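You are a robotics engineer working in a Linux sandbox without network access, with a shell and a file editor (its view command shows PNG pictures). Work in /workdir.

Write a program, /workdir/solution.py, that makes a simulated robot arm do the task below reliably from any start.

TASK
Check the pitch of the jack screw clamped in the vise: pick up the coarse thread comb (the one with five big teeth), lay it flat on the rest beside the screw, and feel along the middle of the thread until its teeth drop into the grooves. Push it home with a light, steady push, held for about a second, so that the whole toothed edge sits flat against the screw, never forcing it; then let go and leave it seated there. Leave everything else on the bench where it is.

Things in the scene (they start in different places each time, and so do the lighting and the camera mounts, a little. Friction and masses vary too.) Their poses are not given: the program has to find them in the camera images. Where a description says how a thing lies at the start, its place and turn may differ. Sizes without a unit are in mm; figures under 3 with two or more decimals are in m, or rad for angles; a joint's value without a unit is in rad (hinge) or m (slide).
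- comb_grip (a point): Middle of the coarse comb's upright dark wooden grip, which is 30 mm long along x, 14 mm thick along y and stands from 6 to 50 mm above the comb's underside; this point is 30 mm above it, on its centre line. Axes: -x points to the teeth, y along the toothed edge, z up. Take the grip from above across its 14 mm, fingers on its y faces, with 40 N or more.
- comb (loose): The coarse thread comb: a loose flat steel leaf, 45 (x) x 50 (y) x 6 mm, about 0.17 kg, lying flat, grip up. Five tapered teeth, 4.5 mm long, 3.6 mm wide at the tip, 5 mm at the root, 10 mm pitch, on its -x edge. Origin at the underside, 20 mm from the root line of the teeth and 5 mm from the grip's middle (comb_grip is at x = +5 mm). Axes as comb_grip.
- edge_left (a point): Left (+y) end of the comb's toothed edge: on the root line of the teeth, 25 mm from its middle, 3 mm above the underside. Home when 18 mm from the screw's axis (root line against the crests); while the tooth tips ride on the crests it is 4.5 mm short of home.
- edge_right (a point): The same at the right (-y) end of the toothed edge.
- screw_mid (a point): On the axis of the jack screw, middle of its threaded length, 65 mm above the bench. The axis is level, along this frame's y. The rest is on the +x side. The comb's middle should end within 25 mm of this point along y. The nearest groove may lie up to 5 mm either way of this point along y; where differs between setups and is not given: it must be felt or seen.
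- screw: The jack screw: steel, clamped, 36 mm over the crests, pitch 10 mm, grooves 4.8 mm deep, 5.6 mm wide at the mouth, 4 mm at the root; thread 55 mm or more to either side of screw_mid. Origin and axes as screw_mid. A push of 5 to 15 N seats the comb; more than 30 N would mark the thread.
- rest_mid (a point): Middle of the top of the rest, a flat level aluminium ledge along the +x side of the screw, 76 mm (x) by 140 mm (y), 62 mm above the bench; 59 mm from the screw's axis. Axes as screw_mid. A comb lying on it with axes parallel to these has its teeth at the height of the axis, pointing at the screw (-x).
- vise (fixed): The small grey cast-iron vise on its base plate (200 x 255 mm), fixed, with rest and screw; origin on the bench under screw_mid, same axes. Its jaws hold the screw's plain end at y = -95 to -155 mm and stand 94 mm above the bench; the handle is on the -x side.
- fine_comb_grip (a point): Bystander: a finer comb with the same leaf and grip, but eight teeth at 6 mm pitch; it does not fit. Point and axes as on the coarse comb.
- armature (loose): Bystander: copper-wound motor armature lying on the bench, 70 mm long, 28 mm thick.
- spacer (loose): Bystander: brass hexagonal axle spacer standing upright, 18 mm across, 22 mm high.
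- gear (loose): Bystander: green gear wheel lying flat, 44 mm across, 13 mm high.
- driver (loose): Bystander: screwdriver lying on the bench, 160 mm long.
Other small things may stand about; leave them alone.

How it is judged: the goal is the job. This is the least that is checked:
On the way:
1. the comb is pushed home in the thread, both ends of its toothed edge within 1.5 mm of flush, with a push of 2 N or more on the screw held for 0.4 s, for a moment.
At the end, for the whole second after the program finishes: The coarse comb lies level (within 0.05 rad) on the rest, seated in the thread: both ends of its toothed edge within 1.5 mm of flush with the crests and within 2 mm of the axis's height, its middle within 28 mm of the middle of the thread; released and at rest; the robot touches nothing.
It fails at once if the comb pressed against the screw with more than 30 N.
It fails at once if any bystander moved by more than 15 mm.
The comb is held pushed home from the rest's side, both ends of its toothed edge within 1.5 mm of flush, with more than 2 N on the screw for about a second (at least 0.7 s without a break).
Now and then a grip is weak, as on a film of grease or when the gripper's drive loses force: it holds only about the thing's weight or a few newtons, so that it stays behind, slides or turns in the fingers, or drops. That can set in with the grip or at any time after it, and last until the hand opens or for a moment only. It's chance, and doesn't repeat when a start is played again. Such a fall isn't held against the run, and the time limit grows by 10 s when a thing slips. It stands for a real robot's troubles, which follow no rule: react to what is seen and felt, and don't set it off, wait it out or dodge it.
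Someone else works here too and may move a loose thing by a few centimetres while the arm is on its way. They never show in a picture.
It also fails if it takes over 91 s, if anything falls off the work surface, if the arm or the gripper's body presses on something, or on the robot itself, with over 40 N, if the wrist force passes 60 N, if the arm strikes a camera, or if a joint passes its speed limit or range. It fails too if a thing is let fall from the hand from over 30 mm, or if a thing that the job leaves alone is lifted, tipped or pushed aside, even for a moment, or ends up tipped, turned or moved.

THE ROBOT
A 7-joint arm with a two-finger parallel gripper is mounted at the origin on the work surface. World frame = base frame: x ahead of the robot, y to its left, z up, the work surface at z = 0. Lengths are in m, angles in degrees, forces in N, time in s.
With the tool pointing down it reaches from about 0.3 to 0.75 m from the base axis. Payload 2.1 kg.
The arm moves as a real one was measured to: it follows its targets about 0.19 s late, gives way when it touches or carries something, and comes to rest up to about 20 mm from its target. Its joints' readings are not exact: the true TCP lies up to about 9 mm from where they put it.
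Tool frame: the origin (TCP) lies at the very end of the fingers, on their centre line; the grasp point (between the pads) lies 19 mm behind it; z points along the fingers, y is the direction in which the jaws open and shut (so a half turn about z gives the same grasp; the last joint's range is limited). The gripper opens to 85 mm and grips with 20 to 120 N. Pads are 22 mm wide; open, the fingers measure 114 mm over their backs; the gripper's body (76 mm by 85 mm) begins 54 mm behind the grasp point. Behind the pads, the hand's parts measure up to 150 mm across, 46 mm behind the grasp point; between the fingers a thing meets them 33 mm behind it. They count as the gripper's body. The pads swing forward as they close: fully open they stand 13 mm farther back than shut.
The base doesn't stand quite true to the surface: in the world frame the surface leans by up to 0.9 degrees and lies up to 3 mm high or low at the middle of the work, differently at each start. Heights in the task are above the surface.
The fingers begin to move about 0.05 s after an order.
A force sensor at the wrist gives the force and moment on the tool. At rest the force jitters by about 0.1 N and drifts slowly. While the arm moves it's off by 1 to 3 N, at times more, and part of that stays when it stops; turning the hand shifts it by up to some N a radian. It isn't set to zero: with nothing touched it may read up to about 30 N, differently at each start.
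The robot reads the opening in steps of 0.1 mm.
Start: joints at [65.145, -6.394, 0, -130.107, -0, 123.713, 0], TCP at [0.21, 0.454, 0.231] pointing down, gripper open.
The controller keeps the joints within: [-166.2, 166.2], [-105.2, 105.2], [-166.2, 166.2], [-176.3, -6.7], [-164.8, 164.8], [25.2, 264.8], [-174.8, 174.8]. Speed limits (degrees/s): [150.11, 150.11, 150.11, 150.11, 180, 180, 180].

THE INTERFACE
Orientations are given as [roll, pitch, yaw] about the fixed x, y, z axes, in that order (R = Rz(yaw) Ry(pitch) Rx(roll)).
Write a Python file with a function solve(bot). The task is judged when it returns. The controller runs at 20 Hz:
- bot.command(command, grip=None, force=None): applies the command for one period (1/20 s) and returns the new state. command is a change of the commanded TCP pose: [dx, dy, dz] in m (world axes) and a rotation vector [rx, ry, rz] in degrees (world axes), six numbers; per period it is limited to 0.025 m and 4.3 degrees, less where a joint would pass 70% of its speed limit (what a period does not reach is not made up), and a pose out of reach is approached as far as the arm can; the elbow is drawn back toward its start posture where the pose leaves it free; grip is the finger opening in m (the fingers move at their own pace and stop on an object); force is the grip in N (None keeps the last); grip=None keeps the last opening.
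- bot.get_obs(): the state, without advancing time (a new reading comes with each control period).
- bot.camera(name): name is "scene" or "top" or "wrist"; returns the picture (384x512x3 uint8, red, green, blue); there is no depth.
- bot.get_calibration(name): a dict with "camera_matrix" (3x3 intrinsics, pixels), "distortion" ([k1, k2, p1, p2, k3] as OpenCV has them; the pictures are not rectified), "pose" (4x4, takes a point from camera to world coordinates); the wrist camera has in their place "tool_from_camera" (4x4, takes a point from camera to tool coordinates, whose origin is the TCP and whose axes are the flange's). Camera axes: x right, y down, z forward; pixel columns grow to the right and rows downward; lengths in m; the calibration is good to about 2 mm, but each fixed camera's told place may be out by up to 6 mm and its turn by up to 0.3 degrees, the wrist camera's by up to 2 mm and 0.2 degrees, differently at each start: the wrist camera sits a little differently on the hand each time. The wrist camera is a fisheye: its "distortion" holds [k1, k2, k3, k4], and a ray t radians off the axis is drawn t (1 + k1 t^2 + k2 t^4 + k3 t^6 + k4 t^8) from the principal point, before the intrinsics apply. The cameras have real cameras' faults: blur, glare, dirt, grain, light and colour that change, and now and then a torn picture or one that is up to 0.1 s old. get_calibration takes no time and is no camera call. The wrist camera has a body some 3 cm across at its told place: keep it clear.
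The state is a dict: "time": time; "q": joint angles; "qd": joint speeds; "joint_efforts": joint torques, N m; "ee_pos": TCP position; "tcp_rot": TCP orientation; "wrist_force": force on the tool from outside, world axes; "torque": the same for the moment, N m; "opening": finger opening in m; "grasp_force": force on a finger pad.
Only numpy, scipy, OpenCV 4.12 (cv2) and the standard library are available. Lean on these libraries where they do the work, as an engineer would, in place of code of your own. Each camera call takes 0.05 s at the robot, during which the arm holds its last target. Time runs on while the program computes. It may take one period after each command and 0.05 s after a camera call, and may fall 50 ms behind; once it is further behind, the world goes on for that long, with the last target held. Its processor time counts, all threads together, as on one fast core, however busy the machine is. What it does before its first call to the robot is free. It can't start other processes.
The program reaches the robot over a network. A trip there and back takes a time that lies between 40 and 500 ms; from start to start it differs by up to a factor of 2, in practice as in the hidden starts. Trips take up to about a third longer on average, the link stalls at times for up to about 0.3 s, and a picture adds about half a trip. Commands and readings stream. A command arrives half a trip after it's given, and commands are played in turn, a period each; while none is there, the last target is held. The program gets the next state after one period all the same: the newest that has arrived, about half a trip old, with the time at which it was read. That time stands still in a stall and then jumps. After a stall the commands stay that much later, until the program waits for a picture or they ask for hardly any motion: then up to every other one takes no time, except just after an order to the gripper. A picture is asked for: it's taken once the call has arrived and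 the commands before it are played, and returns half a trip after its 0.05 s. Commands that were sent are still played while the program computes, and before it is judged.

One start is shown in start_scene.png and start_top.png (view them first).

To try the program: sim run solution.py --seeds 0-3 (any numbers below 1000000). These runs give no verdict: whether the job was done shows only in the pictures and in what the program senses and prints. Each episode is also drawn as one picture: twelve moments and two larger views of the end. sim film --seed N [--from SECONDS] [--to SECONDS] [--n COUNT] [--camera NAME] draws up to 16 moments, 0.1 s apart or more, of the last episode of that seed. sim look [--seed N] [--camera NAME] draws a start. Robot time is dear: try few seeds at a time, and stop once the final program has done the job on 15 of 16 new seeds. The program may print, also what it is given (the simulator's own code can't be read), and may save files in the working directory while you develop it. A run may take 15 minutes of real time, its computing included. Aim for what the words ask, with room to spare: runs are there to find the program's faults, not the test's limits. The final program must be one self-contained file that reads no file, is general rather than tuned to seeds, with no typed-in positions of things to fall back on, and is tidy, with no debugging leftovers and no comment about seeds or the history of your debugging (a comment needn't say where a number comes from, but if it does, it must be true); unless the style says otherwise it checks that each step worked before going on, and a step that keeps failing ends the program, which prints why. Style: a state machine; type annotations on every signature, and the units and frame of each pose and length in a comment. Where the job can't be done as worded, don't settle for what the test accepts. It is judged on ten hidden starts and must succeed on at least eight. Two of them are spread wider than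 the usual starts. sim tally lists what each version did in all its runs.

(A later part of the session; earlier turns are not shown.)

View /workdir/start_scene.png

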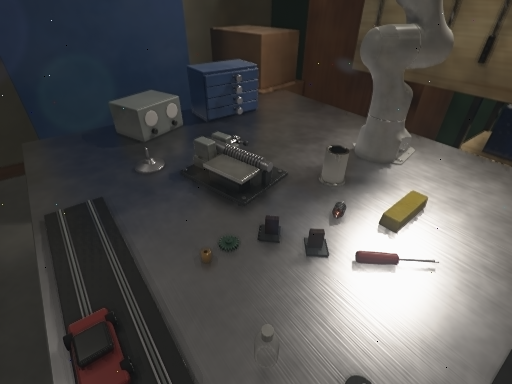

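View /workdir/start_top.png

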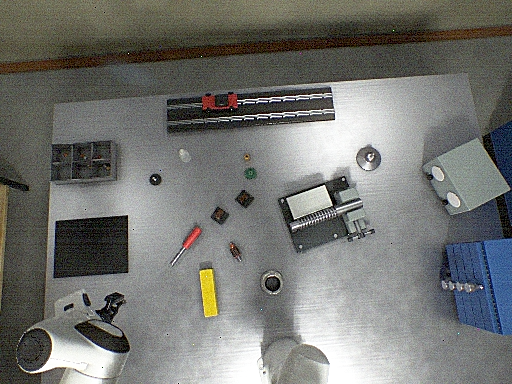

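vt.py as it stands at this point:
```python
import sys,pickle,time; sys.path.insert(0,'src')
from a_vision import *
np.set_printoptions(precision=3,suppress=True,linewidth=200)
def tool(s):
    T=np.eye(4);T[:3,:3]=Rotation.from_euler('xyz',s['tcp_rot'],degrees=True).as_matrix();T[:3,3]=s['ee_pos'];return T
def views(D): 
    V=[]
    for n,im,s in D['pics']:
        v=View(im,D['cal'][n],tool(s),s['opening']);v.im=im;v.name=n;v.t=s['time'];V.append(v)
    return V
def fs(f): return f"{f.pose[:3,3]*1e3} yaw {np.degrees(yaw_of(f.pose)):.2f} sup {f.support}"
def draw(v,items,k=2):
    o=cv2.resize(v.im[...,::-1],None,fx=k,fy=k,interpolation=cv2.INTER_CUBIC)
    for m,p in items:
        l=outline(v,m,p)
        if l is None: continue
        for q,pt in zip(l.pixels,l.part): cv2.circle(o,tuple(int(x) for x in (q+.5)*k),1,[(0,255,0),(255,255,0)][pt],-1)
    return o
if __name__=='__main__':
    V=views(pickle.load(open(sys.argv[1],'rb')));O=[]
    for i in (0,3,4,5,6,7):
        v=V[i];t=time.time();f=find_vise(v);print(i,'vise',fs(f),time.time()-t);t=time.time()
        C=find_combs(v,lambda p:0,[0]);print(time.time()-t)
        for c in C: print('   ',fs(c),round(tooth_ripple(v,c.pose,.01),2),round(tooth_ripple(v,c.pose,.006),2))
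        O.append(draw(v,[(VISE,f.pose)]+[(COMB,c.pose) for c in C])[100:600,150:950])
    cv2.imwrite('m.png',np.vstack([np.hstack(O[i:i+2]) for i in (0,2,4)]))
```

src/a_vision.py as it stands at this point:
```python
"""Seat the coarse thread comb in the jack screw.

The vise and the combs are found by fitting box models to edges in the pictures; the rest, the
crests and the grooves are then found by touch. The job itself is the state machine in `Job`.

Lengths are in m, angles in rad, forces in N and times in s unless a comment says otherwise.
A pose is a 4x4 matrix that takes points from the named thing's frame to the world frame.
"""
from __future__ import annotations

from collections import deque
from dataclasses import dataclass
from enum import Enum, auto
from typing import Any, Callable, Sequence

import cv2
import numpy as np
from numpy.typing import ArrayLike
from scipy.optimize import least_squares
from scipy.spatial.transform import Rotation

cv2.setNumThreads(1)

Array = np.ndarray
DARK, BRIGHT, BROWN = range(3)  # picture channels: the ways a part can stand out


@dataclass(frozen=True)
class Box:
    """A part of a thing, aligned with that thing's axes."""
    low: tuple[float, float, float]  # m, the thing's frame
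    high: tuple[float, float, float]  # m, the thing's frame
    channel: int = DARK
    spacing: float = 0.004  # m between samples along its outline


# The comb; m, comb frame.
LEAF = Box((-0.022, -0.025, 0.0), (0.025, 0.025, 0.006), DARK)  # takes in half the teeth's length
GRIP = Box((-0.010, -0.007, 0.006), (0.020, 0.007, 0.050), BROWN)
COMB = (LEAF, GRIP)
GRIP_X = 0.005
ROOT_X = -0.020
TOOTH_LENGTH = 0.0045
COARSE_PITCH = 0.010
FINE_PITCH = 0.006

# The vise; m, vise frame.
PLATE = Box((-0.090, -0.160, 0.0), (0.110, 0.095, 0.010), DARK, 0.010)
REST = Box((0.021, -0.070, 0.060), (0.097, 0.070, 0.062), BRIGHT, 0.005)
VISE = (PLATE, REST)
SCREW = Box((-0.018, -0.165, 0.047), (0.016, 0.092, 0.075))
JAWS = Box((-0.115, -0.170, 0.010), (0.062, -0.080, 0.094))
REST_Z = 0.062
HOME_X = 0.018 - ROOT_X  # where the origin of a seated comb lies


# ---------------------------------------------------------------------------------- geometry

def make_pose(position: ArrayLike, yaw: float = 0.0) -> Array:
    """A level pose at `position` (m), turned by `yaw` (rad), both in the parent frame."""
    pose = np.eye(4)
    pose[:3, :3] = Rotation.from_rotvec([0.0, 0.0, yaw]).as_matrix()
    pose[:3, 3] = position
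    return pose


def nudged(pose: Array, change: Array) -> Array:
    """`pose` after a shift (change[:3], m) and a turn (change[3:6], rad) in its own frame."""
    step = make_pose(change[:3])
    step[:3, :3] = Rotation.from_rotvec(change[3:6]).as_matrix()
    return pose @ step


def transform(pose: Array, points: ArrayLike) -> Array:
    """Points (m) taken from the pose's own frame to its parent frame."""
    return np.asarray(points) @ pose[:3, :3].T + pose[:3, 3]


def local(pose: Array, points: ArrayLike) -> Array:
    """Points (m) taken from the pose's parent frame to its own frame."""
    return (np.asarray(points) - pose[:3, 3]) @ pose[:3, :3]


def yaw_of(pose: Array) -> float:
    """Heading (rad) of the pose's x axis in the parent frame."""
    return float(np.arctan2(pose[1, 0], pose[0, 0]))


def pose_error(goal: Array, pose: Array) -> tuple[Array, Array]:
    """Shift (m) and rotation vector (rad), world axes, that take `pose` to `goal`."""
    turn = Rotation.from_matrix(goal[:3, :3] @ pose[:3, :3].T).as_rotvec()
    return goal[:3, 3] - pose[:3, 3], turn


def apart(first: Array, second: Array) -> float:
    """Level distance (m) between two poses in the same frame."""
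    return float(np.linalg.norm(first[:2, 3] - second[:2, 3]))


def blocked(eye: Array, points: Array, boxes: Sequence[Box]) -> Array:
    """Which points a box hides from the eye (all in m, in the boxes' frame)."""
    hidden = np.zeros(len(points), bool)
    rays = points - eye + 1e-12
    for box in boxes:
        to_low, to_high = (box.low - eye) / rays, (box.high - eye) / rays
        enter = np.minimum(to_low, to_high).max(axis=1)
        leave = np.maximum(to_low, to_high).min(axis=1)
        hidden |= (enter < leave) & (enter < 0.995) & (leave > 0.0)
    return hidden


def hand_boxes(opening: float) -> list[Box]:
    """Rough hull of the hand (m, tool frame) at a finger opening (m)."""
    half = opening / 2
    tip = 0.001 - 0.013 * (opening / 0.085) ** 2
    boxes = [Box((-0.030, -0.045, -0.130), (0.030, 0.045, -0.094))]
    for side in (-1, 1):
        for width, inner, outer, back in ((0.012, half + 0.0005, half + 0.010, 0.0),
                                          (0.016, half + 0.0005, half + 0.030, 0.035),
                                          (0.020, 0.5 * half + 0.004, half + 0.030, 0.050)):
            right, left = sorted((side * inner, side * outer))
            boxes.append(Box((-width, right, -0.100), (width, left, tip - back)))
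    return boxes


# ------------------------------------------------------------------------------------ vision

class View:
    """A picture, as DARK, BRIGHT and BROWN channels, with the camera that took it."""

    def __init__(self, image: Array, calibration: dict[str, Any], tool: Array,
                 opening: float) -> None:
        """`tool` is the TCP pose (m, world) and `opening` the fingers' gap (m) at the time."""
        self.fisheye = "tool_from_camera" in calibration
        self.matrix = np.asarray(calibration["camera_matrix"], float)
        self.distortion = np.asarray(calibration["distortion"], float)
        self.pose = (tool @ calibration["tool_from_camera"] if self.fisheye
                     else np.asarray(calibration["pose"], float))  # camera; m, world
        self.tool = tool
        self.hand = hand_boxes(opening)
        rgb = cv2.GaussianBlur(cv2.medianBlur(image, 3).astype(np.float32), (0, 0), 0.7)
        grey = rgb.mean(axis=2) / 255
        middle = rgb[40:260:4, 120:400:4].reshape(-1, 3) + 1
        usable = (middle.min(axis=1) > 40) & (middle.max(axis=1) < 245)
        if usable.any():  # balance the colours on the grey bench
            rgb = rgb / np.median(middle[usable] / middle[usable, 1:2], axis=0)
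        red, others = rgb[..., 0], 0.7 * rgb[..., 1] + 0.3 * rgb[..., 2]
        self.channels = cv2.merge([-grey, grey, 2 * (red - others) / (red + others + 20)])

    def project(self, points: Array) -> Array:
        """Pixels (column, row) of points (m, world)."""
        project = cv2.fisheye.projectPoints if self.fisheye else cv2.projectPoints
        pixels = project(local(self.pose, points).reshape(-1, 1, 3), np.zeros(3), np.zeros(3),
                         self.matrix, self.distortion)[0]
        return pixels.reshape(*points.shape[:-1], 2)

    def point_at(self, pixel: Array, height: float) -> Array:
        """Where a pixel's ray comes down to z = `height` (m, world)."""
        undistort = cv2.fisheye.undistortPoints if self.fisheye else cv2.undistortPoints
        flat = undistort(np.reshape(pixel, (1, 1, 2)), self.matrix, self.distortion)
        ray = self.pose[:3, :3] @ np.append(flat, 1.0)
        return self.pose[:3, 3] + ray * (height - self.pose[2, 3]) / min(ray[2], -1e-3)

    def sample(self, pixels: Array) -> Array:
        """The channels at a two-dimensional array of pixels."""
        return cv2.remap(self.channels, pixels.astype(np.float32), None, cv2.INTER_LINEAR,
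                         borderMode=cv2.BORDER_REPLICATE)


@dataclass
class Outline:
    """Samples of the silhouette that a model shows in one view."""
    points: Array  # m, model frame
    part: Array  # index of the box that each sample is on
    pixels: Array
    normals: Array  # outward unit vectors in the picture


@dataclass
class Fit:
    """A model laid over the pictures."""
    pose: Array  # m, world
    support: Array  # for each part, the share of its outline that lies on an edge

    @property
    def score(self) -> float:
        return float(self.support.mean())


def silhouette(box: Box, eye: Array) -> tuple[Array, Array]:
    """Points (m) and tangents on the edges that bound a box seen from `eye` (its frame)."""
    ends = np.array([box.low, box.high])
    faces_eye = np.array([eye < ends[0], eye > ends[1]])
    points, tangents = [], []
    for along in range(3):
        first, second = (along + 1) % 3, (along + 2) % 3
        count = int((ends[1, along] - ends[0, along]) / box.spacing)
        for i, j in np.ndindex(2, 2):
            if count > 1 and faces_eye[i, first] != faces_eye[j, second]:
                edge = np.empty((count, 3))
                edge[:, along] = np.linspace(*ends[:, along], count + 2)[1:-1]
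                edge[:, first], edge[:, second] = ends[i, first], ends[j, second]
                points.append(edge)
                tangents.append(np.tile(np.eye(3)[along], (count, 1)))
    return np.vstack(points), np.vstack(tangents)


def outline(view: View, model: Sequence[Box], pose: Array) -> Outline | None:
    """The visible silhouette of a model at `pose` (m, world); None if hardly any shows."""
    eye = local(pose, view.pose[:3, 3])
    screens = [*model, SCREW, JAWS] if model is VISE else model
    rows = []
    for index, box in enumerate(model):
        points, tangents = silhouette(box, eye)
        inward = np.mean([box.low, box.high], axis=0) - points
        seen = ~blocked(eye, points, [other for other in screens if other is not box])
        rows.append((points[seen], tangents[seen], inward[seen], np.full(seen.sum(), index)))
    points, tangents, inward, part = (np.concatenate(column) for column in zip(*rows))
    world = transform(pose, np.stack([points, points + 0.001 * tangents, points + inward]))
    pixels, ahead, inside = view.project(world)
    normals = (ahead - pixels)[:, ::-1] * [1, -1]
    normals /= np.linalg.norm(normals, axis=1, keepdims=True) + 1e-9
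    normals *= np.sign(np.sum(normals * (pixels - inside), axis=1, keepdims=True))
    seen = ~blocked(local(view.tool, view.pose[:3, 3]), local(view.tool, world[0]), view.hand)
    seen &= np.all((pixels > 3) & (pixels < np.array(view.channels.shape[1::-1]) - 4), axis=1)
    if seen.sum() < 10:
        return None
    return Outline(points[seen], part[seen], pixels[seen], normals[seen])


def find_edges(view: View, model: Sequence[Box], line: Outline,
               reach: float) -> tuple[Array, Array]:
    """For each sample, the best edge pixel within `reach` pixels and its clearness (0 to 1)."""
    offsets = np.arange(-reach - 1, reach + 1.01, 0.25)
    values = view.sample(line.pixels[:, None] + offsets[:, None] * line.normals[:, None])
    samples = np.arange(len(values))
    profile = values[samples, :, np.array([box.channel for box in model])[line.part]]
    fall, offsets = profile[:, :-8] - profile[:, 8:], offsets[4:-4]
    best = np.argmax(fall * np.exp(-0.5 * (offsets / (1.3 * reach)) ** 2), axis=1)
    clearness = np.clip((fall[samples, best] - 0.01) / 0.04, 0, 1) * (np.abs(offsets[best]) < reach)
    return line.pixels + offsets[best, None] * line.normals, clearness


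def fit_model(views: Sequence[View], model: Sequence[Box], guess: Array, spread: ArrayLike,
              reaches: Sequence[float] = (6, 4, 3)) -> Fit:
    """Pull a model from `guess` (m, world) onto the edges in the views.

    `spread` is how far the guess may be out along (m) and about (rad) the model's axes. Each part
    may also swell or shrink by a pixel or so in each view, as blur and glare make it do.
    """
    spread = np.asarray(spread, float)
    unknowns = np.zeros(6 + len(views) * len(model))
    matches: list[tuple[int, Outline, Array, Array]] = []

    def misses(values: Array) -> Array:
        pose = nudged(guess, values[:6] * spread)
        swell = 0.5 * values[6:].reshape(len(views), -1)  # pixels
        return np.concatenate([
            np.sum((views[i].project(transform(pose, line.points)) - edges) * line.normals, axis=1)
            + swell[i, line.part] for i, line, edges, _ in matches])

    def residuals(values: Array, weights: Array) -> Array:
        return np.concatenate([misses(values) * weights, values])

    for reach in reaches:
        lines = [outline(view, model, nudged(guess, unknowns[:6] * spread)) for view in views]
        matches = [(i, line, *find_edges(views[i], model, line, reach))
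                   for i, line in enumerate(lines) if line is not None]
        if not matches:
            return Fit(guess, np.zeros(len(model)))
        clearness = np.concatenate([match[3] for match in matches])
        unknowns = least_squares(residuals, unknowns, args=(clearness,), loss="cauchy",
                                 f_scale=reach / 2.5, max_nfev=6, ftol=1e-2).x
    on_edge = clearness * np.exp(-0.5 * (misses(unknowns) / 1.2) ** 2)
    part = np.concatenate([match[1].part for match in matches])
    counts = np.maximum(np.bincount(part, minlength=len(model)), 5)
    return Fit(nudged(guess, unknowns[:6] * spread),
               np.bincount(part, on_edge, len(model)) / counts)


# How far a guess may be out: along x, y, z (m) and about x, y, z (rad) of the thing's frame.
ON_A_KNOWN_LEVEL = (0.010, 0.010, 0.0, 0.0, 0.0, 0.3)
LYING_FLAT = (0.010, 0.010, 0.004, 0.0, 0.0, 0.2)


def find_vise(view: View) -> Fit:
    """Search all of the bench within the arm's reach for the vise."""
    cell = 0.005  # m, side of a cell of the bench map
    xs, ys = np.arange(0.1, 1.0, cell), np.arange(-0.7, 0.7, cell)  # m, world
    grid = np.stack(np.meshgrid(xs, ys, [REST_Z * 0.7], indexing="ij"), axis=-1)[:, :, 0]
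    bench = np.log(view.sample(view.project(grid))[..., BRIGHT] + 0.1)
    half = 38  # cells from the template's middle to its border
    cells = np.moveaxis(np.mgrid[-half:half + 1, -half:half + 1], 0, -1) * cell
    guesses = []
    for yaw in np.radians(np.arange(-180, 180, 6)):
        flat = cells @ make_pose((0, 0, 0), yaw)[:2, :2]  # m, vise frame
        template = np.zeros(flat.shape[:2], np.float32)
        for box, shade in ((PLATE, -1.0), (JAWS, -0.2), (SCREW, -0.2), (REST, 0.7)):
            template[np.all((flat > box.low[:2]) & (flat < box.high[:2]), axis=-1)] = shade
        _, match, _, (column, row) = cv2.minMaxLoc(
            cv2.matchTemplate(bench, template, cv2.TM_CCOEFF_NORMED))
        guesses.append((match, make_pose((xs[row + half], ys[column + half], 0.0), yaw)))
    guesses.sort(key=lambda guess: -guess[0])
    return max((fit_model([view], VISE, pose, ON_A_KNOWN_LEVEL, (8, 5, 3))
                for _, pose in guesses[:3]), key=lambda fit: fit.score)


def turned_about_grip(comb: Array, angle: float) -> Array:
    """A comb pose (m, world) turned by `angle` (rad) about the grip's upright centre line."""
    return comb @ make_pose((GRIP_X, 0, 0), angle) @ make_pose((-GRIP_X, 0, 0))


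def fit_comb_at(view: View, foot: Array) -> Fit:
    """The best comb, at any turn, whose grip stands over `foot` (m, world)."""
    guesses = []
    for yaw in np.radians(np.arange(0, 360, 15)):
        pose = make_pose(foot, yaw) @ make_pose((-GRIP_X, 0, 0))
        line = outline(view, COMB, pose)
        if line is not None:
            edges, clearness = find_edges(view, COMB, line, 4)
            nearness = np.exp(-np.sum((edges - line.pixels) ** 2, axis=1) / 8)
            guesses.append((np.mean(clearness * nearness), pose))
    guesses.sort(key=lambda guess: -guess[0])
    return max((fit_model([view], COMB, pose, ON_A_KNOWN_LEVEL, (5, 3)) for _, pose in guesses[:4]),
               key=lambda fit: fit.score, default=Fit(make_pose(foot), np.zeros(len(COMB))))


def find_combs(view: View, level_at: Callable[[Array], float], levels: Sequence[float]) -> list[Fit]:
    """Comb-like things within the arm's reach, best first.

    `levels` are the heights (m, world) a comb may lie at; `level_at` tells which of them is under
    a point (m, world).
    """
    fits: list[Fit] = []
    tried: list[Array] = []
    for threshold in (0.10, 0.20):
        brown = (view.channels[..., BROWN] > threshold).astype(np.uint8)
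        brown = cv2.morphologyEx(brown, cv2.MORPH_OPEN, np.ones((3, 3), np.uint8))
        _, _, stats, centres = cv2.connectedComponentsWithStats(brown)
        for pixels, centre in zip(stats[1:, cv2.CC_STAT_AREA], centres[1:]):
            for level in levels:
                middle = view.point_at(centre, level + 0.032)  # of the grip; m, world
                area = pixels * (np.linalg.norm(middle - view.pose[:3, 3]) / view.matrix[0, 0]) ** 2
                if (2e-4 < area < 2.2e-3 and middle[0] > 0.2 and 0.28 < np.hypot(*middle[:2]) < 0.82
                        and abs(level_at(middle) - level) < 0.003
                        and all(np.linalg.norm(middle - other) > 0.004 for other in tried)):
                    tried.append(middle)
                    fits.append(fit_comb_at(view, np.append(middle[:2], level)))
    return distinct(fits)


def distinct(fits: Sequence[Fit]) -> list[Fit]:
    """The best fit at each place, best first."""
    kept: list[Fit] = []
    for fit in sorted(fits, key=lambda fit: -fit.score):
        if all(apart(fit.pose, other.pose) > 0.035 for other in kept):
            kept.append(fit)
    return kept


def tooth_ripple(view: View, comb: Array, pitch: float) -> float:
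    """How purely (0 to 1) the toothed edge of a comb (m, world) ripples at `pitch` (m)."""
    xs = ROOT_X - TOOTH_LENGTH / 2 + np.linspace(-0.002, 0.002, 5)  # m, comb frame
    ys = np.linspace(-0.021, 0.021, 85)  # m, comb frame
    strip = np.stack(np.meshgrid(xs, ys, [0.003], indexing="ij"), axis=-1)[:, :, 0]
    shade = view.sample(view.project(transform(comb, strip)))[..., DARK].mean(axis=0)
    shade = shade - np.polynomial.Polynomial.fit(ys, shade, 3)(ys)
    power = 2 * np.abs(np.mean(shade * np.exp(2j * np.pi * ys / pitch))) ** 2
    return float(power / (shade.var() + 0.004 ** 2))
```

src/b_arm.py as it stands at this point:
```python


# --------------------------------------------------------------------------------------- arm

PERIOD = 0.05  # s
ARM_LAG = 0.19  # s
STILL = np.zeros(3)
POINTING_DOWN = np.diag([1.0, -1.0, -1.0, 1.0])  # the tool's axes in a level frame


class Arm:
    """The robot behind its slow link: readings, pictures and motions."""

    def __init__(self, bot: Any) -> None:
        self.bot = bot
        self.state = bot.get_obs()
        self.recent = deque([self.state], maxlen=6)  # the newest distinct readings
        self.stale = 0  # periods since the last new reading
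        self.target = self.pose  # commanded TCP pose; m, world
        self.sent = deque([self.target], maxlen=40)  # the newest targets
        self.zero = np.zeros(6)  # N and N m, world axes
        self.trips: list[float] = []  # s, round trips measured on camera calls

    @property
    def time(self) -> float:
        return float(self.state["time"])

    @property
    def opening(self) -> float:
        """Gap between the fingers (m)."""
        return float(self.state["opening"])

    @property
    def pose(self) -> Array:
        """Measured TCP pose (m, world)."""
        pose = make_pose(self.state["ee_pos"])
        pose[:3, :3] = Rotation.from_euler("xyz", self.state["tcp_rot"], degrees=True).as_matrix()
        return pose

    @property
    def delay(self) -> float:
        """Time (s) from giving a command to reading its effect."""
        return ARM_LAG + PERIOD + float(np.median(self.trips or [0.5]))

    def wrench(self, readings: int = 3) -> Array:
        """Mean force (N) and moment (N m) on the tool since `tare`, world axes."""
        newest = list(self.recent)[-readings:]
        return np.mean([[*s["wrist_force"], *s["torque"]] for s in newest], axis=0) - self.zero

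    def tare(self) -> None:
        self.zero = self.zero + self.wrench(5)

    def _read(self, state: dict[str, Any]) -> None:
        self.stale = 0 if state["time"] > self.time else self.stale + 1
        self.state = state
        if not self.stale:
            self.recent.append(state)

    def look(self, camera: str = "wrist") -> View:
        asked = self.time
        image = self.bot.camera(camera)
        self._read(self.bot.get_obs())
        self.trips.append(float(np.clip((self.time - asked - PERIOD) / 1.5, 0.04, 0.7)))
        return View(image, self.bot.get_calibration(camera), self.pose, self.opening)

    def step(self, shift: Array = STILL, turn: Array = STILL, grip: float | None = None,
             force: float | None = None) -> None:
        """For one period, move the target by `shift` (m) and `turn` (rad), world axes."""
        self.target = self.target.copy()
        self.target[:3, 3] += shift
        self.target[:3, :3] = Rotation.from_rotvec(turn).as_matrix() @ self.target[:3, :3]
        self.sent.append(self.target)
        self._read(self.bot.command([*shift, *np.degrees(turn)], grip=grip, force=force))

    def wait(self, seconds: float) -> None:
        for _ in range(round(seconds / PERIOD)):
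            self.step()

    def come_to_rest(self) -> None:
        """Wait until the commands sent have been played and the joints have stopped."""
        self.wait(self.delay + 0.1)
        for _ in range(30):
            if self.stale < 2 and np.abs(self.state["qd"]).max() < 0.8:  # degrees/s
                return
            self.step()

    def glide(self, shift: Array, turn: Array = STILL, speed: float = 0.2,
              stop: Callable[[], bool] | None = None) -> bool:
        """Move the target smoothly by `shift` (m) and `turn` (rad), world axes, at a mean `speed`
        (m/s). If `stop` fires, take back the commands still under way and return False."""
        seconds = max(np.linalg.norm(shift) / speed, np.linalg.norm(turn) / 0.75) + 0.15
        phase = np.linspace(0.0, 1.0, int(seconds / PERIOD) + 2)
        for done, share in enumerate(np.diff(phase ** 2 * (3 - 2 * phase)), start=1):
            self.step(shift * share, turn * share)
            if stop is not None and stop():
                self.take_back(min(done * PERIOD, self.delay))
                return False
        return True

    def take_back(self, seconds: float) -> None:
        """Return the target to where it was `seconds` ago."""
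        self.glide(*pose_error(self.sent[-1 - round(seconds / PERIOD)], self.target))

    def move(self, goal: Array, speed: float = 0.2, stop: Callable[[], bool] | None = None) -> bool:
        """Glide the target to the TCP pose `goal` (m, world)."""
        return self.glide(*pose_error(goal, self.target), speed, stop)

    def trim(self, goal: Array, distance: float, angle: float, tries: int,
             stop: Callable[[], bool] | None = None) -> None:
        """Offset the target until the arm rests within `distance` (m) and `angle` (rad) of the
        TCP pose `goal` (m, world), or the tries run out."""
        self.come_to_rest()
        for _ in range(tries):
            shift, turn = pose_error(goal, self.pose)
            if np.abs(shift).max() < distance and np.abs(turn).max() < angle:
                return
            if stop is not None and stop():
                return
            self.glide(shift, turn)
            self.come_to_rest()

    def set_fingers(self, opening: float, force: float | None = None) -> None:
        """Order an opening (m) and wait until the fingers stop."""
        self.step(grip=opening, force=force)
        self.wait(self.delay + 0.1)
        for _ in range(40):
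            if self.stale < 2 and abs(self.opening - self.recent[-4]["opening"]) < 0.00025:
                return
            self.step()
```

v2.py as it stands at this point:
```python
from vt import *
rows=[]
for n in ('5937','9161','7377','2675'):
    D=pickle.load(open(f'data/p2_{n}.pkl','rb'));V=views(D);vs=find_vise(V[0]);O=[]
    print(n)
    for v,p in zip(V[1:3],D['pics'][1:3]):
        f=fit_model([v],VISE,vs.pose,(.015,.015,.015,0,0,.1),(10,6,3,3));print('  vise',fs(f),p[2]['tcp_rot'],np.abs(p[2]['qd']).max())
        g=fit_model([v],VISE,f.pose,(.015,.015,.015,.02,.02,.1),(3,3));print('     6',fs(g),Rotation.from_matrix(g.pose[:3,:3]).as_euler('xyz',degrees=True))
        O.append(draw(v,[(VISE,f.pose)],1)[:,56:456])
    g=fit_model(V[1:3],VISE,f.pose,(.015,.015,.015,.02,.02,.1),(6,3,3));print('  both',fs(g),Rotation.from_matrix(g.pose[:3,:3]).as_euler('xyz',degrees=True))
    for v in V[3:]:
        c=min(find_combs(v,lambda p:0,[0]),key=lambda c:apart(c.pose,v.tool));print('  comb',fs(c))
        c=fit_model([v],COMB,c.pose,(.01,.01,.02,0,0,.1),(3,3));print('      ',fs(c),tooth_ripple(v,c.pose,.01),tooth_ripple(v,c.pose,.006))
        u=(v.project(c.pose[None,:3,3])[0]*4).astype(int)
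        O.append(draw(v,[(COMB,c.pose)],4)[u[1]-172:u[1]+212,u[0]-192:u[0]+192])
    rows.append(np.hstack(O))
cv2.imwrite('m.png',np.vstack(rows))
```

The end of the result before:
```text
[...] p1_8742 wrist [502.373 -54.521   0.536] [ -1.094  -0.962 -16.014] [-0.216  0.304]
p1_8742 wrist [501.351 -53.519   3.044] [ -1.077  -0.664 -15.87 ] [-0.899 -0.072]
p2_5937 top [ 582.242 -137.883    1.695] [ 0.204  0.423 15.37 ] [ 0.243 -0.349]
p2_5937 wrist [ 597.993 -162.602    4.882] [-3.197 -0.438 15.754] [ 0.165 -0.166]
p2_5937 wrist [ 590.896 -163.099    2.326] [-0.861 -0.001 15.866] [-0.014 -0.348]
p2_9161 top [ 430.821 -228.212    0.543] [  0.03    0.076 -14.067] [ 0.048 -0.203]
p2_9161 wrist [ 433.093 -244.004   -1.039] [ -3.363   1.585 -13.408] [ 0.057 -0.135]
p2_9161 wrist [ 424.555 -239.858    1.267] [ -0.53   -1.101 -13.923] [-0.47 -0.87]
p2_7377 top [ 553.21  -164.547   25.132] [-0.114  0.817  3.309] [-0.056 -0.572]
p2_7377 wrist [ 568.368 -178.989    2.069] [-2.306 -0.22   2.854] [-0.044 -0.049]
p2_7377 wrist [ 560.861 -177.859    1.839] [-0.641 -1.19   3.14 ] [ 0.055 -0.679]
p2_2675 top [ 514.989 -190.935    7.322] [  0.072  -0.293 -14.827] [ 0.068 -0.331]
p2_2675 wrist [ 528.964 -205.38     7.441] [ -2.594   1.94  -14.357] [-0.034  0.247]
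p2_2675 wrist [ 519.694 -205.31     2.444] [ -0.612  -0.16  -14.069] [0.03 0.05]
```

```bash
cd /workdir; python3 - <<'E'
def cut(s,a,b,new):
    i=s.index(a);j=s.index(b,i) if b else len(s);return s[:i]+new+s[j:]
s=open('src/a_vision.py').read()
s=s.replace("Box((-0.090, -0.160, 0.0), (0.110, 0.095, 0.010), DARK, 0.010)","Box((-0.087, -0.1635, 0.0), (0.113, 0.0915, 0.012), DARK, 0.010)")
s=s.replace("astype(np.float32), (0, 0), 0.7)","astype(np.float32), (0, 0), 0.6)")
s=s.replace("        grey = rgb.mean(axis=2) / 255\n","        grey = rgb.mean(axis=2)\n        grey = 0.5 * grey / (cv2.blur(cv2.blur(grey, (61, 61)), (61, 61)) + 10)  # even out the light\n")
s=cut(s,"def fit_comb_at","def find_combs",'''def fit_comb_near(view: View, foot: Array, radius: float) -> Fit:
    """The best comb, at any turn, whose grip stands within `radius` (m) of `foot` (m, world)."""
    scale = view.matrix[0, 0] / np.linalg.norm(foot - view.pose[:3, 3])  # pixels per m
    steps = int(np.ceil(radius * scale / 2.5))
    shifts = 2.5 * np.mgrid[-steps:steps + 1, -steps:steps + 1].reshape(2, -1).T  # pixels
    foot_pixel = view.project(foot[None])[0]
    guesses = []
    for yaw in np.radians(np.arange(0, 360, 12)):
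        facing = make_pose((0, 0, 0), yaw) @ make_pose((-GRIP_X, 0, 0))
        line = outline(view, COMB, make_pose(foot) @ facing)
        if line is None:
            continue
        pixels, across = line.pixels[:, None] + shifts, 2 * line.normals[:, None]
        fall = own_channel(view.sample(pixels - across) - view.sample(pixels + across), COMB, line)
        scores = np.tanh(fall / 0.1).mean(axis=0)
        place = view.point_at(foot_pixel + shifts[scores.argmax()], foot[2])
        guesses.append((scores.max(), make_pose(place) @ facing))
    guesses.sort(key=lambda guess: -guess[0])
    return max((fit_model([view], COMB, pose, ON_A_KNOWN_LEVEL, (4, 3)) for _, pose in guesses[:3]),
               key=lambda fit: fit.score, default=Fit(make_pose(foot), np.zeros(len(COMB))))


''')
s=s.replace("fit_comb_at(view, np.append(middle[:2], level))","fit_comb_near(view, np.append(middle[:2], level), 0.010)")
s=s.replace("(0.10, 0.20)","(0.20, 0.11, 0.05)").replace("other) > 0.004","other) > 0.008")
s=cut(s,"def turned_about_grip","def fit_comb_near","")
s=s.replace("def find_edges(",'''def own_channel(values: Array, model: Sequence[Box], line: Outline) -> Array:
    """From rows of channel values, one row per sample, the channel of that sample's part."""
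    return values[np.arange(len(values)), :, np.array([box.channel for box in model])[line.part]]


def find_edges(''')
s=s.replace("    profile = values[samples, :, np.array([box.channel for box in model])[line.part]]\n","    profile = own_channel(values, model, line)\n")
s=cut(s,"    shade = shade - np.poly",None,'''    shade = gaussian_filter1d(shade, 1.0) - gaussian_filter1d(shade, 6.0, mode="nearest")
    shade /= np.sqrt(gaussian_filter1d(shade ** 2, 10.0) + 0.003 ** 2)  # shadowed teeth count too
    return float(2 * np.abs(np.mean(shade * np.exp(2j * np.pi * ys / pitch))) ** 2)
''')
s=s.replace("from scipy.optimize","from scipy.ndimage import gaussian_filter1d\nfrom scipy.optimize")
open('src/a_vision.py','w').write(s)

s=open('src/b_arm.py').read()
s=s.replace('''

class Arm:''','''WRIST_RANGE = np.radians(167)


def bearing(pose: Array) -> float:
    """Direction (rad) in which a pose (m, world) lies from the base."""
    return float(np.arctan2(pose[1, 3], pose[0, 3]))


def wrist_angle(tool: Array) -> float:
    """About where the last joint stands (rad) at a downward TCP pose (m, world)."""
    return (bearing(tool) - yaw_of(tool) + np.pi) % (2 * np.pi) - np.pi


def within_wrist_range(tool: Array) -> Array:
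    """A downward TCP pose (m, world), turned back as far as the last joint's range requires."""
    angle = wrist_angle(tool)
    return tool @ make_pose(STILL, np.clip(angle, -WRIST_RANGE, WRIST_RANGE) - angle)


class Arm:''',1)
s=cut(s,"    def come_to_rest","    def trim",'''    def come_to_rest(self) -> None:
        """Wait until the commands sent have been played and the tool has stopped."""
        self.wait(self.delay + 0.1)
        for _ in range(24):
            shift, turn = pose_error(self.pose, tool_pose(self.recent[-3]))
            if self.stale < 2 and np.linalg.norm(shift) < 0.0004 and np.linalg.norm(turn) < 0.002:
                return
            self.step()

    def glide(self, shift: Array, turn: Array = STILL, speed: float = 0.2,
              stop: Callable[[], bool] | None = None, spin: float = 0.0) -> bool:
        """Move the target smoothly by `shift` (m) and `turn` (rad), world axes, and `spin` (rad)
        about the vertical, at a mean `speed` (m/s). If `stop` fires, take back the commands still
        under way and return False."""
        start = self.target
        seconds = max(np.linalg.norm(shift) / speed, (np.linalg.norm(turn) + abs(spin)) / 0.85) + 0.2
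        phase = np.linspace(0.0, 1.0, int(seconds / PERIOD) + 1)[1:]
        for done, share in enumerate(phase ** 2 * (3 - 2 * phase), start=1):
            waypoint = make_pose(start[:3, 3] + share * shift, share * spin)
            waypoint[:3, :3] @= Rotation.from_rotvec(share * turn).as_matrix() @ start[:3, :3]
            self.step(*pose_error(waypoint, self.target))
            if stop is not None and stop():
                earlier = self.sent[-1 - min(done, round(self.delay / PERIOD))]
                self.glide(*pose_error(earlier, self.target), speed=0.3)
                return False
        return True

    def move(self, goal: Array, speed: float = 0.2, stop: Callable[[], bool] | None = None) -> bool:
        """Glide the target to the TCP pose `goal` (m, world), the way round that the wrist can."""
        spin = bearing(goal) - wrist_angle(goal) - bearing(self.target) + wrist_angle(self.target)
        _, turn = pose_error(make_pose(STILL, -spin) @ goal, self.target)
        return self.glide(goal[:3, 3] - self.target[:3, 3], turn, speed, stop, spin)

''')
s=cut(s,'        pose = make_pose(self.state["ee_pos"])',"\n    @property\n    def delay","        return tool_pose(self.state)\n")
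s=s.replace("def bearing(",'''def tool_pose(state: dict[str, Any]) -> Array:
    """The TCP pose (m, world) in a reading."""
    pose = make_pose(state["ee_pos"])
    pose[:3, :3] = Rotation.from_euler("xyz", state["tcp_rot"], degrees=True).as_matrix()
    return pose


def bearing(''',1)
open('src/b_arm.py','w').write(s)
E
cat > v5.py <<'E'
from vt import *
for n in ('5937','9161','7377','2675'):
    D=pickle.load(open(f'data/p2_{n}.pkl','rb'));V=views(D);print(n,fs(find_vise(V[0])))
    for i in (0,1,3,4):
        v=V[i];t=time.time()
        C=find_combs(v,lambda p:0,[0])[:3] if i<2 else [fit_comb_near(v,np.r_[v.tool[:2,3],0],.035)]
        for c in C: print(' ',i,fs(c),round(tooth_ripple(v,c.pose,.01),2),round(tooth_ripple(v,c.pose,.006),2),round(time.time()-t,2))
E
OPENBLAS_NUM_THREADS=1 python3 v5.py
```

```text
5937 [ 582.994 -138.152    0.   ] yaw 15.34 sup [0.768 0.977]
  0 [657.796 139.661   0.   ] yaw 110.83 sup [0.974 0.968] 0.22 0.01 0.57
  0 [473.505 191.283   0.   ] yaw -8.97 sup [0.962 0.954] 0.1 0.02 0.57
  0 [407.558 117.484   0.   ] yaw 35.68 sup [0.521 0.808] 0.13 0.0 0.57
  1 [670.501 117.972   0.   ] yaw 112.07 sup [0.977 0.938] 0.49 0.0 0.32
  1 [486.187 168.59    0.   ] yaw -11.69 sup [0.922 0.906] 0.06 0.06 0.32
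  1 [752.886 114.29    0.   ] yaw 135.12 sup [0.564 0.927] 0.14 0.01 0.33
  3 [669.741 122.22    0.   ] yaw 111.99 sup [0.856 0.821] 0.26 0.02 0.08
  4 [481.707 174.111   0.   ] yaw -10.18 sup [0.86  0.802] 0.08 0.25 0.08
9161 [ 430.963 -228.502    0.   ] yaw -14.07 sup [0.813 0.97 ]
  0 [680.588 166.489   0.   ] yaw -11.90 sup [0.975 0.926] 0.33 0.06 1.88
  0 [509.426 178.215   0.   ] yaw 7.72 sup [0.961 0.889] 0.03 0.08 1.88
  0 [192.554 651.915   0.   ] yaw 17.35 sup [0.78  0.745] 0.0 0.01 1.88
  1 [509.5   166.327   0.   ] yaw 7.06 sup [0.961 0.93 ] 0.05 0.01 0.27
  1 [679.813 154.767   0.   ] yaw -13.53 sup [0.96  0.881] 0.33 0.01 0.27
  1 [486.081 251.697   0.   ] yaw 143.10 sup [0.478 0.884] 0.01 0.01 0.27
  3 [507.115 170.152   0.   ] yaw 7.45 sup [0.797 0.403] 0.1 0.16 0.08
  4 [693.599 146.873   0.   ] yaw -13.19 sup [0.905 0.676] 0.52 0.0 0.08
7377 [ 560.51  -168.999    0.   ] yaw 3.20 sup [0.705 0.961]
  0 [614.75 197.12   0.  ] yaw 13.19 sup [0.967 0.822] 0.12 0.01 0.51
  0 [515.613 272.131   0.   ] yaw -2.44 sup [0.981 0.795] 0.28 0.01 0.51
  0 [707.998 107.282   0.   ] yaw -136.89 sup [0.359 0.882] 0.01 0.0 0.51
  1 [619.945 189.434   0.   ] yaw 13.90 sup [0.955 0.849] 0.0 0.03 0.34
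  1 [507.08  283.517   0.   ] yaw -1.72 sup [0.971 0.776] 0.02 0.01 0.34
  1 [427.89   74.656   0.   ] yaw 9.92 sup [0.417 0.904] 0.01 0.01 0.34
  3 [618.089 191.69    0.   ] yaw 13.68 sup [0.891 0.65 ] 0.03 0.04 0.08
  4 [505.426 289.799   0.   ] yaw 0.46 sup [0.802 0.757] 0.48 0.01 0.08
2675 [ 516.26  -192.324    0.   ] yaw -14.86 sup [0.971 0.983]
  0 [530.752 143.937   0.   ] yaw 3.43 sup [0.97 0.95] 0.08 0.01 0.56
  0 [617.511 223.338   0.   ] yaw -1.22 sup [0.964 0.94 ] 0.09 0.06 0.56
  0 [ 572.996 -125.237    0.   ] yaw -4.93 sup [0.493 0.938] 0.02 0.02 0.56
  1 [538.707 132.345   0.   ] yaw 5.87 sup [0.968 0.95 ] 0.81 0.02 0.32
  1 [625.9   213.221   0.   ] yaw 0.26 sup [0.941 0.83 ] 0.06 0.01 0.32
  1 [311.33  231.018   0.   ] yaw -89.84 sup [0.765 0.865] 0.01 0.0 0.32
  3 [535.434 136.691   0.   ] yaw 6.25 sup [0.918 0.757] 0.7 0.02 0.08
  4 [624.591 215.73    0.   ] yaw -0.87 sup [0.952 0.709] 0.04 0.38 0.09
```

```bash
cd /workdir; cat > ed.py <<'E'
def cut(s,a,b,new):
    i=s.index(a);j=s.index(b,i) if b else len(s);return s[:i]+new+s[j:]
def rep(s,a,b):
    assert s.count(a)==1,(s.count(a),a);return s.replace(a,b)
E
python3 - <<'E'
from ed import *
s=open('src/a_vision.py').read()
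s=cut(s,"def find_combs","def distinct",'''def find_combs(view: View, level: float) -> list[Fit]:
    """Combs within the arm's reach that lie at the height `level` (m, world), best first."""
    darkness = cv2.GaussianBlur(view.channels[..., DARK], (0, 0), 5)
    blobs = []
    for threshold in (0.20, 0.11, 0.05):
        brown = (view.channels[..., BROWN] > threshold).astype(np.uint8)
        brown = cv2.morphologyEx(brown, cv2.MORPH_OPEN, np.ones((3, 3), np.uint8))
        _, _, stats, centres = cv2.connectedComponentsWithStats(brown)
        for pixels, centre in zip(stats[1:, cv2.CC_STAT_AREA], centres[1:]):
            middle = view.point_at(centre, level + 0.032)  # of the grip; m, world
            area = pixels * (np.linalg.norm(middle - view.pose[:3, 3]) / view.matrix[0, 0]) ** 2
            if 1.5e-4 < area < 2.4e-3 and middle[0] > 0.25 and np.hypot(*middle[:2]) < 0.82:
                blobs.append((darkness[int(centre[1]), int(centre[0])], np.append(middle[:2], level)))
    feet: list[Array] = []  # m, world
    for _, foot in sorted(blobs, key=lambda blob: -blob[0]):
        if all(np.linalg.norm(foot - other) > 0.012 for other in feet):
            feet.append(foot)
    fits = [fit_comb_near(view, foot, 0.012) for foot in feet[:8]]
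    return distinct([fit for fit in fits if looks_like_comb(fit)])


def looks_like_comb(fit: Fit) -> bool:
    return fit.score > 0.55 and fit.support[0] > 0.6


''')
open('src/a_vision.py','w').write(s)
E
cat > src/c_job.py <<'E'


# --------------------------------------------------------------------------------------- job

OPEN = 0.052  # m, finger gap around the grip
GRIP_FORCE = 70.0  # N
GRASP_HEIGHT = 0.017  # m, TCP above the comb's underside
HOVER_HEIGHT = 0.075  # m, TCP above the comb's underside, clear of the grip
CARRY_HEIGHT = 0.103  # m, comb's underside above the bench, clear of the vise
SURVEY_RADIUS, SURVEY_HEIGHT = 0.62, 0.18  # m, TCP from the base axis and above the bench
REST_FORCE, FEEL_FORCE, PUSH_FORCE = 2.5, 4.5, 9.0  # N


class State(Enum):
    SURVEY = auto()
    INSPECT = auto()
    GRASP = auto()
    LIFT = auto()
    CARRY = auto()
    LAY = auto()
    FEEL = auto()
    PUSH = auto()
    RELEASE = auto()
    VERIFY = auto()
    DONE = auto()


def log(*a):
    print(round(_R.get_obs()["time"], 1), *a)
def fs(f): return f"{f.pose[:3,3]*1e3} rpy {Rotation.from_matrix(f.pose[:3,:3]).as_euler('xyz',degrees=True)} sup {f.support}"


def over_grip(comb: Array, height: float) -> Array:
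    """The TCP pose (m, world) on the grip's centre line, `height` (m) above a comb's underside."""
    return within_wrist_range(comb @ make_pose((GRIP_X, 0, height)) @ POINTING_DOWN)


class Job:
    def __init__(self, bot: Any) -> None:
        self.arm = Arm(bot)

    def run(self):
        state = State.SURVEY
        while state is not State.DONE:
            log(state.name)
            state = getattr(self, state.name.lower())()

    def survey(self):
        arm = self.arm
        top = arm.look("top")
        self.vise = find_vise(top).pose
        seen = find_combs(top, 0.0)[:2]
        direction = np.mean([bearing(f.pose) for f in seen])
        arm.step(grip=OPEN)
        arm.move(make_pose(STILL, direction) @ make_pose((SURVEY_RADIUS, 0, SURVEY_HEIGHT), -direction) @ POINTING_DOWN, 0.28)
        arm.come_to_rest()
        view = arm.look()
        self.cands = sorted(find_combs(view, 0.0)[:2], key=lambda f: -tooth_ripple(view, f.pose, COARSE_PITCH))
        for c in self.cands: log(fs(c), tooth_ripple(view, c.pose, COARSE_PITCH))
        return State.INSPECT

    def inspect(self):
        arm = self.arm
        c = self.cands.pop(0).pose
        arm.move(over_grip(c, HOVER_HEIGHT))
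        arm.come_to_rest()
        view = arm.look()
        f = fit_comb_near(view, transform(c, (GRIP_X, 0, 0)), 0.04)
        f = fit_model([view], COMB, f.pose, LYING_FLAT, (3, 3))
        log(fs(f), tooth_ripple(view, f.pose, COARSE_PITCH), tooth_ripple(view, f.pose, FINE_PITCH))
        self.comb = f.pose
        return State.GRASP

    def grasp(self):
        arm = self.arm
        arm.tare()
        goal = over_grip(self.comb, GRASP_HEIGHT)
        if apart(goal, arm.pose) > 0.008:
            arm.move(over_grip(self.comb, HOVER_HEIGHT))
        arm.move(goal, 0.06)
        arm.come_to_rest()
        view = arm.look()
        f = fit_model([view], COMB, self.comb, LYING_FLAT, (8, 4, 3))
        log(fs(f), tooth_ripple(view, f.pose, COARSE_PITCH), tooth_ripple(view, f.pose, FINE_PITCH))
        self.comb = f.pose
        goal = over_grip(self.comb, GRASP_HEIGHT)
        arm.trim(goal, 0.002, 0.012, 2)
        log('err', np.r_[pose_error(goal, arm.pose)] * 1e3)
        arm.set_fingers(0.0, GRIP_FORCE)
        log(arm.opening, arm.state["grasp_force"], arm.wrench())
        self.held = np.linalg.inv(arm.pose) @ self.comb
        self.held = make_pose(STILL, -yaw_of(self.held)) @ self.held
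        self.held[1, 3] = 0
        self.inhand()
        return State.LIFT

    def inhand(self):
        view = self.arm.look()
        f = fit_model([view], COMB, view.tool @ self.held, (.004, .003, .004, 0, .05, .02), (6, 4, 3))
        log('inhand', fs(Fit(POINTING_DOWN @ np.linalg.inv(view.tool) @ f.pose, f.support)), self.arm.opening, self.arm.state["grasp_force"], self.arm.wrench())
        return view

    def lift(self):
        arm = self.arm
        arm.glide(np.array([0, 0, 0.025]), speed=0.05)
        arm.come_to_rest()
        self.inhand()
        return State.CARRY

    def tool_for(self, position):
        return self.vise @ make_pose(position) @ np.linalg.inv(self.held)

    def carry(self):
        arm = self.arm
        goal = self.tool_for((0.065, 0, CARRY_HEIGHT))
        arm.glide(np.array([0, 0, goal[2, 3] - arm.target[2, 3]]), speed=0.1)
        arm.move(goal, 0.17)
        arm.come_to_rest()
        view = self.inhand()
        f = fit_model([view], VISE, self.vise, (.02, .02, .005, 0, 0, .05), (24, 12, 5, 3))
        log('vise', fs(f), self.vise[:3, 3] * 1e3)
        self.vise = f.pose
        return State.LAY

    def force(self):
        return self.arm.wrench()[:3] @ self.vise[:3, :3]

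    def place(self):
        return local(self.vise, (self.arm.pose @ self.held)[:3, 3])

    def lay(self):
        arm = self.arm
        self.goal = goal = self.tool_for((HOME_X + 0.013, -0.006, REST_Z + 0.008))
        arm.move(goal, 0.05)
        arm.trim(goal, 0.003, 0.008, 1)
        log('err', np.r_[pose_error(goal, arm.pose)] * 1e3)
        arm.tare()
        for _ in range(100):
            self.comply(0, 0, -0.006)
            if self.force()[2] > 2: break
        log(self.place() * 1e3, self.force())
        return State.FEEL

    def comply(self, vx, vy, vz):
        arm = self.arm
        if arm.stale > 1:
            return arm.step()
        turn = pose_error(self.goal, arm.pose)[1] * 0.6 / arm.delay
        arm.step(self.vise[:3, :3] @ [vx, vy, vz] * PERIOD, turn * PERIOD)

    def toward(self, axis, force):
        return np.clip((self.force()[axis] - force) * 0.0004 / self.arm.delay, -0.006, 0.006)

    def feel(self):
        for _ in range(140):
            self.comply(-0.005, 0, self.toward(2, REST_FORCE))
            if self.force()[0] > 3.5: break
        for _ in range(12):
            self.comply(self.toward(0, FEEL_FORCE), 0, self.toward(2, REST_FORCE))
        x0 = self.place()[0]
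        log('touch', self.place() * 1e3, self.force())
        for _ in range(140):
            self.comply(self.toward(0, FEEL_FORCE), 0.004, self.toward(2, REST_FORCE))
            if self.place()[0] < x0 - 0.002 or self.force()[1] < -7: break
        log('drop', self.place() * 1e3, self.force())
        return State.PUSH

    def push(self):
        for _ in range(80):
            self.comply(self.toward(0, PUSH_FORCE), self.toward(1, 0), self.toward(2, REST_FORCE))
        log('pushed', self.place() * 1e3, self.force())
        self.inhand()
        return State.RELEASE

    def release(self):
        for _ in range(50):
            self.comply(self.toward(0, 0.5), self.toward(1, 0), self.toward(2, REST_FORCE))
        log('eased', self.place() * 1e3, self.force())
        self.comb = self.arm.pose @ self.held
        self.arm.set_fingers(OPEN)
        self.arm.glide(np.array([0, 0, HOVER_HEIGHT - GRASP_HEIGHT]), speed=0.07)
        self.arm.come_to_rest()
        return State.VERIFY

    def verify(self):
        view = self.arm.look()
        v = fit_model([view], VISE, self.vise, (.005, .005, .003, 0, 0, .03), (5, 3))
        p = local(v.pose, self.comb[:3, 3]); p[2] = REST_Z
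        f = fit_model([view], COMB, v.pose @ make_pose(p), ON_A_KNOWN_LEVEL)
        log(fs(v)); log(fs(Fit(np.linalg.inv(v.pose) @ f.pose, f.support)))
        return State.DONE


def solve(bot: Any) -> None:
    Job(bot).run()
E
cat > mk.sh <<'E'
cat src/a_vision.py src/b_arm.py src/c_job.py > solution.py
(cat solution.py; echo "_TAG='$1'"; cat src/z_dev.py) > dev.py
E
sh mk.sh a; sim run dev.py --seeds 3-4
```

```text
seed 3: ran (42.68 s, 1.0 s of it while the program computed)
  peaks (forces smoothed over 0.04 s; joint_speed as a share of its limit): {'wrist_N': 7.88, 'joint_speed': 0.19}; upsets: ['comb was moved 25 mm at 1.9 s']
  printed:
    0.0 SURVEY
    4.1 [506.29 288.25   0.  ] rpy [ 0.    0.   -2.11] sup [0.92 0.9 ] 0.13762846766205766
    4.1 [619.82 192.95   0.  ] rpy [ 0.    0.   12.84] sup [0.94 0.77] 0.08450058390752861
    4.1 INSPECT
    5.9 [505.02 289.46   1.68] rpy [0.   0.   2.14] sup [0.8  0.79] 0.3354259314933307 0.019581879700158292
    5.9 GRASP
    7.9 [504.49 291.3   -0.21] rpy [0.   0.   2.94] sup [0.71 0.75] 0.5812857587718498 0.02963639894945207
    10.0 err [ 0.25  0.11  0.34  0.19 -0.01 -0.87]
    10.7 0.013108 68.47325921058655 [-0.17 -0.14  1.7  -0.09  0.11 -0.01]
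    11.1 inhand [ -3.66  -1.35 -17.08] rpy [-0.02 -0.94  0.03] sup [0.75 0.76] 0.013108 68.4896171092987 [-0.56 -0.28  2.93 -0.16  0.22 -0.01]
    11.1 LIFT
    12.6 inhand [ -0.88  -0.47 -20.19] rpy [-0.01 -1.66 -0.69] sup [0.65 0.73] 0.013108 67.99879789352417 [ 0.08  0.02 -1.23 -0.04  0.03 -0.  ]
    12.6 CARRY
    18.0 inhand [ -0.76  -0.04 -19.41] rpy [-0.01 -1.44 -0.52] sup [0.67 0.7 ] 0.013108 68.00463795661926 [ 0.14  0.1  -1.15 -0.01  0.04 -0.  ]
    18.0 vise [ 560.51 -174.75   -0.66] rpy [0.   0.   3.52] sup [0.93 0.72] [ 560.51 -169.      0.  ]
    18.0 LAY
    20.3 err [-2.3   0.61  2.24 -0.01 -0.58  1.97]
    22.6 [51.09 -5.96 62.87] [-0.21  0.29  2.11]
    22.6 FEEL
    28.9 touch [38.66 -8.71 62.58] [ 4.15 -0.34  1.57]
    31.8 drop [35.53 -4.04 62.31] [ 1.07 -0.83  4.56]
    31.8 PUSH
    35.8 pushed [34.09 -4.35 62.33] [ 8.04 -0.14  1.71]
    36.1 inhand [ -2.39  -0.05 -19.34] rpy [-0.02 -0.46  0.32] sup [0.72 0.67] 0.013108 68.27174305915833 [ 8.07  0.39  1.75  0.12 -2.25 -0.02]
    36.1 RELEASE
    38.6 eased [34.31 -4.33 62.33] [ 5.33 -0.66  1.94]
    40.9 VERIFY
    41.2 [ 558.85 -175.99    1.09] rpy [0.   0.   3.83] sup [0.89 0.56]
    41.2 [37.64 -5.58 62.  ] rpy [0.   0.   1.97] sup [0.74 0.74]
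    saved data/a_7377.pkl
seed 4: ran (43.03 s, 1.07 s of it while the program computed)
  peaks (forces smoothed over 0.04 s; joint_speed as a share of its limit): {'wrist_N': 7.88, 'joint_speed': 0.21}
  printed:
    0.0 SURVEY
    5.2 [538.11 133.93   0.  ] rpy [0.   0.   5.33] sup [0.95 0.93] 0.6428664050258202
    5.2 [624.92 215.04   0.  ] rpy [ 0.    0.   -0.15] sup [0.93 0.78] 0.0018142825164068764
    5.2 INSPECT
    7.4 [535.54 137.73  -1.08] rpy [0.   0.   6.35] sup [0.92 0.73] 0.1261687853752493 0.016604110474915845
    7.4 GRASP
    9.6 [535.14 139.1   -0.92] rpy [0.   0.   5.41] sup [0.72 0.67] 0.8035085727034348 0.01245196128071542
    11.0 err [-0.53  0.2  -0.41 -0.59 -0.24 -8.03]
    11.8 0.013224 68.42156410217285 [-0.22  0.15  1.09 -0.08  0.12 -0.  ]
    12.2 inhand [ -6.47  -0.36 -16.9 ] rpy [-0.04  4.1   0.79] sup [0.94 0.79] 0.013224 68.44220280647278 [-0.48  0.11  2.59 -0.12  0.21 -0.  ]
    12.2 LIFT
    13.9 inhand [ -8.    -0.25 -20.22] rpy [-0.04  4.81  0.62] sup [0.82 0.85] 0.012992 71.45416975021362 [-0.12  0.23 -1.75 -0.03  0.06 -0.01]
    13.9 CARRY
    18.6 inhand [ -6.06  -0.21 -20.44] rpy [-0.06  0.84  0.3 ] sup [0.76 0.94] 0.012992 71.63059830665588 [-0.12  0.   -1.71 -0.01  0.03  0.02]
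    18.6 vise [ 520.38 -202.36    1.89] rpy [  0.     0.   -13.77] sup [0.89 0.92] [ 516.26 -192.32    0.  ]
    18.6 LAY
    20.8 err [-1.92  0.65  2.72 -0.26 -1.07  1.78]
    22.8 [52.53 -6.03 64.8 ] [-0.34  0.4   2.02]
    22.8 FEEL
    28.8 touch [41.77 -7.73 64.72] [ 4.52 -0.18  1.65]
    31.6 drop [39.56 -1.75 64.65] [ 1.73 -0.89  4.85]
    31.6 PUSH
    35.6 pushed [37.29 -1.62 64.8 ] [ 7.73 -0.62  1.47]
    36.1 inhand [ -6.56  -0.26 -20.15] rpy [-0.07  1.63 -0.  ] sup [0.67 0.93] 0.012992 71.88712477684021 [ 7.47 -2.35  1.44 -0.68 -2.12 -0.06]
    36.1 RELEASE
    38.6 eased [37.36 -1.66 64.87] [ 7.23 -0.35  0.34]
    41.1 VERIFY
    41.5 [ 519.66 -202.93    2.86] rpy [  0.     0.   -13.76] sup [0.92 0.84]
    41.5 [36.99 -1.91 62.  ] rpy [0.   0.   2.98] sup [0.53 0.79]
    saved data/a_2675.pkl
seed 3 drawn, picture: /workdir/pics/film_7_3.png
seed 4 drawn, picture: /workdir/pics/film_7_4.png
2 run
```

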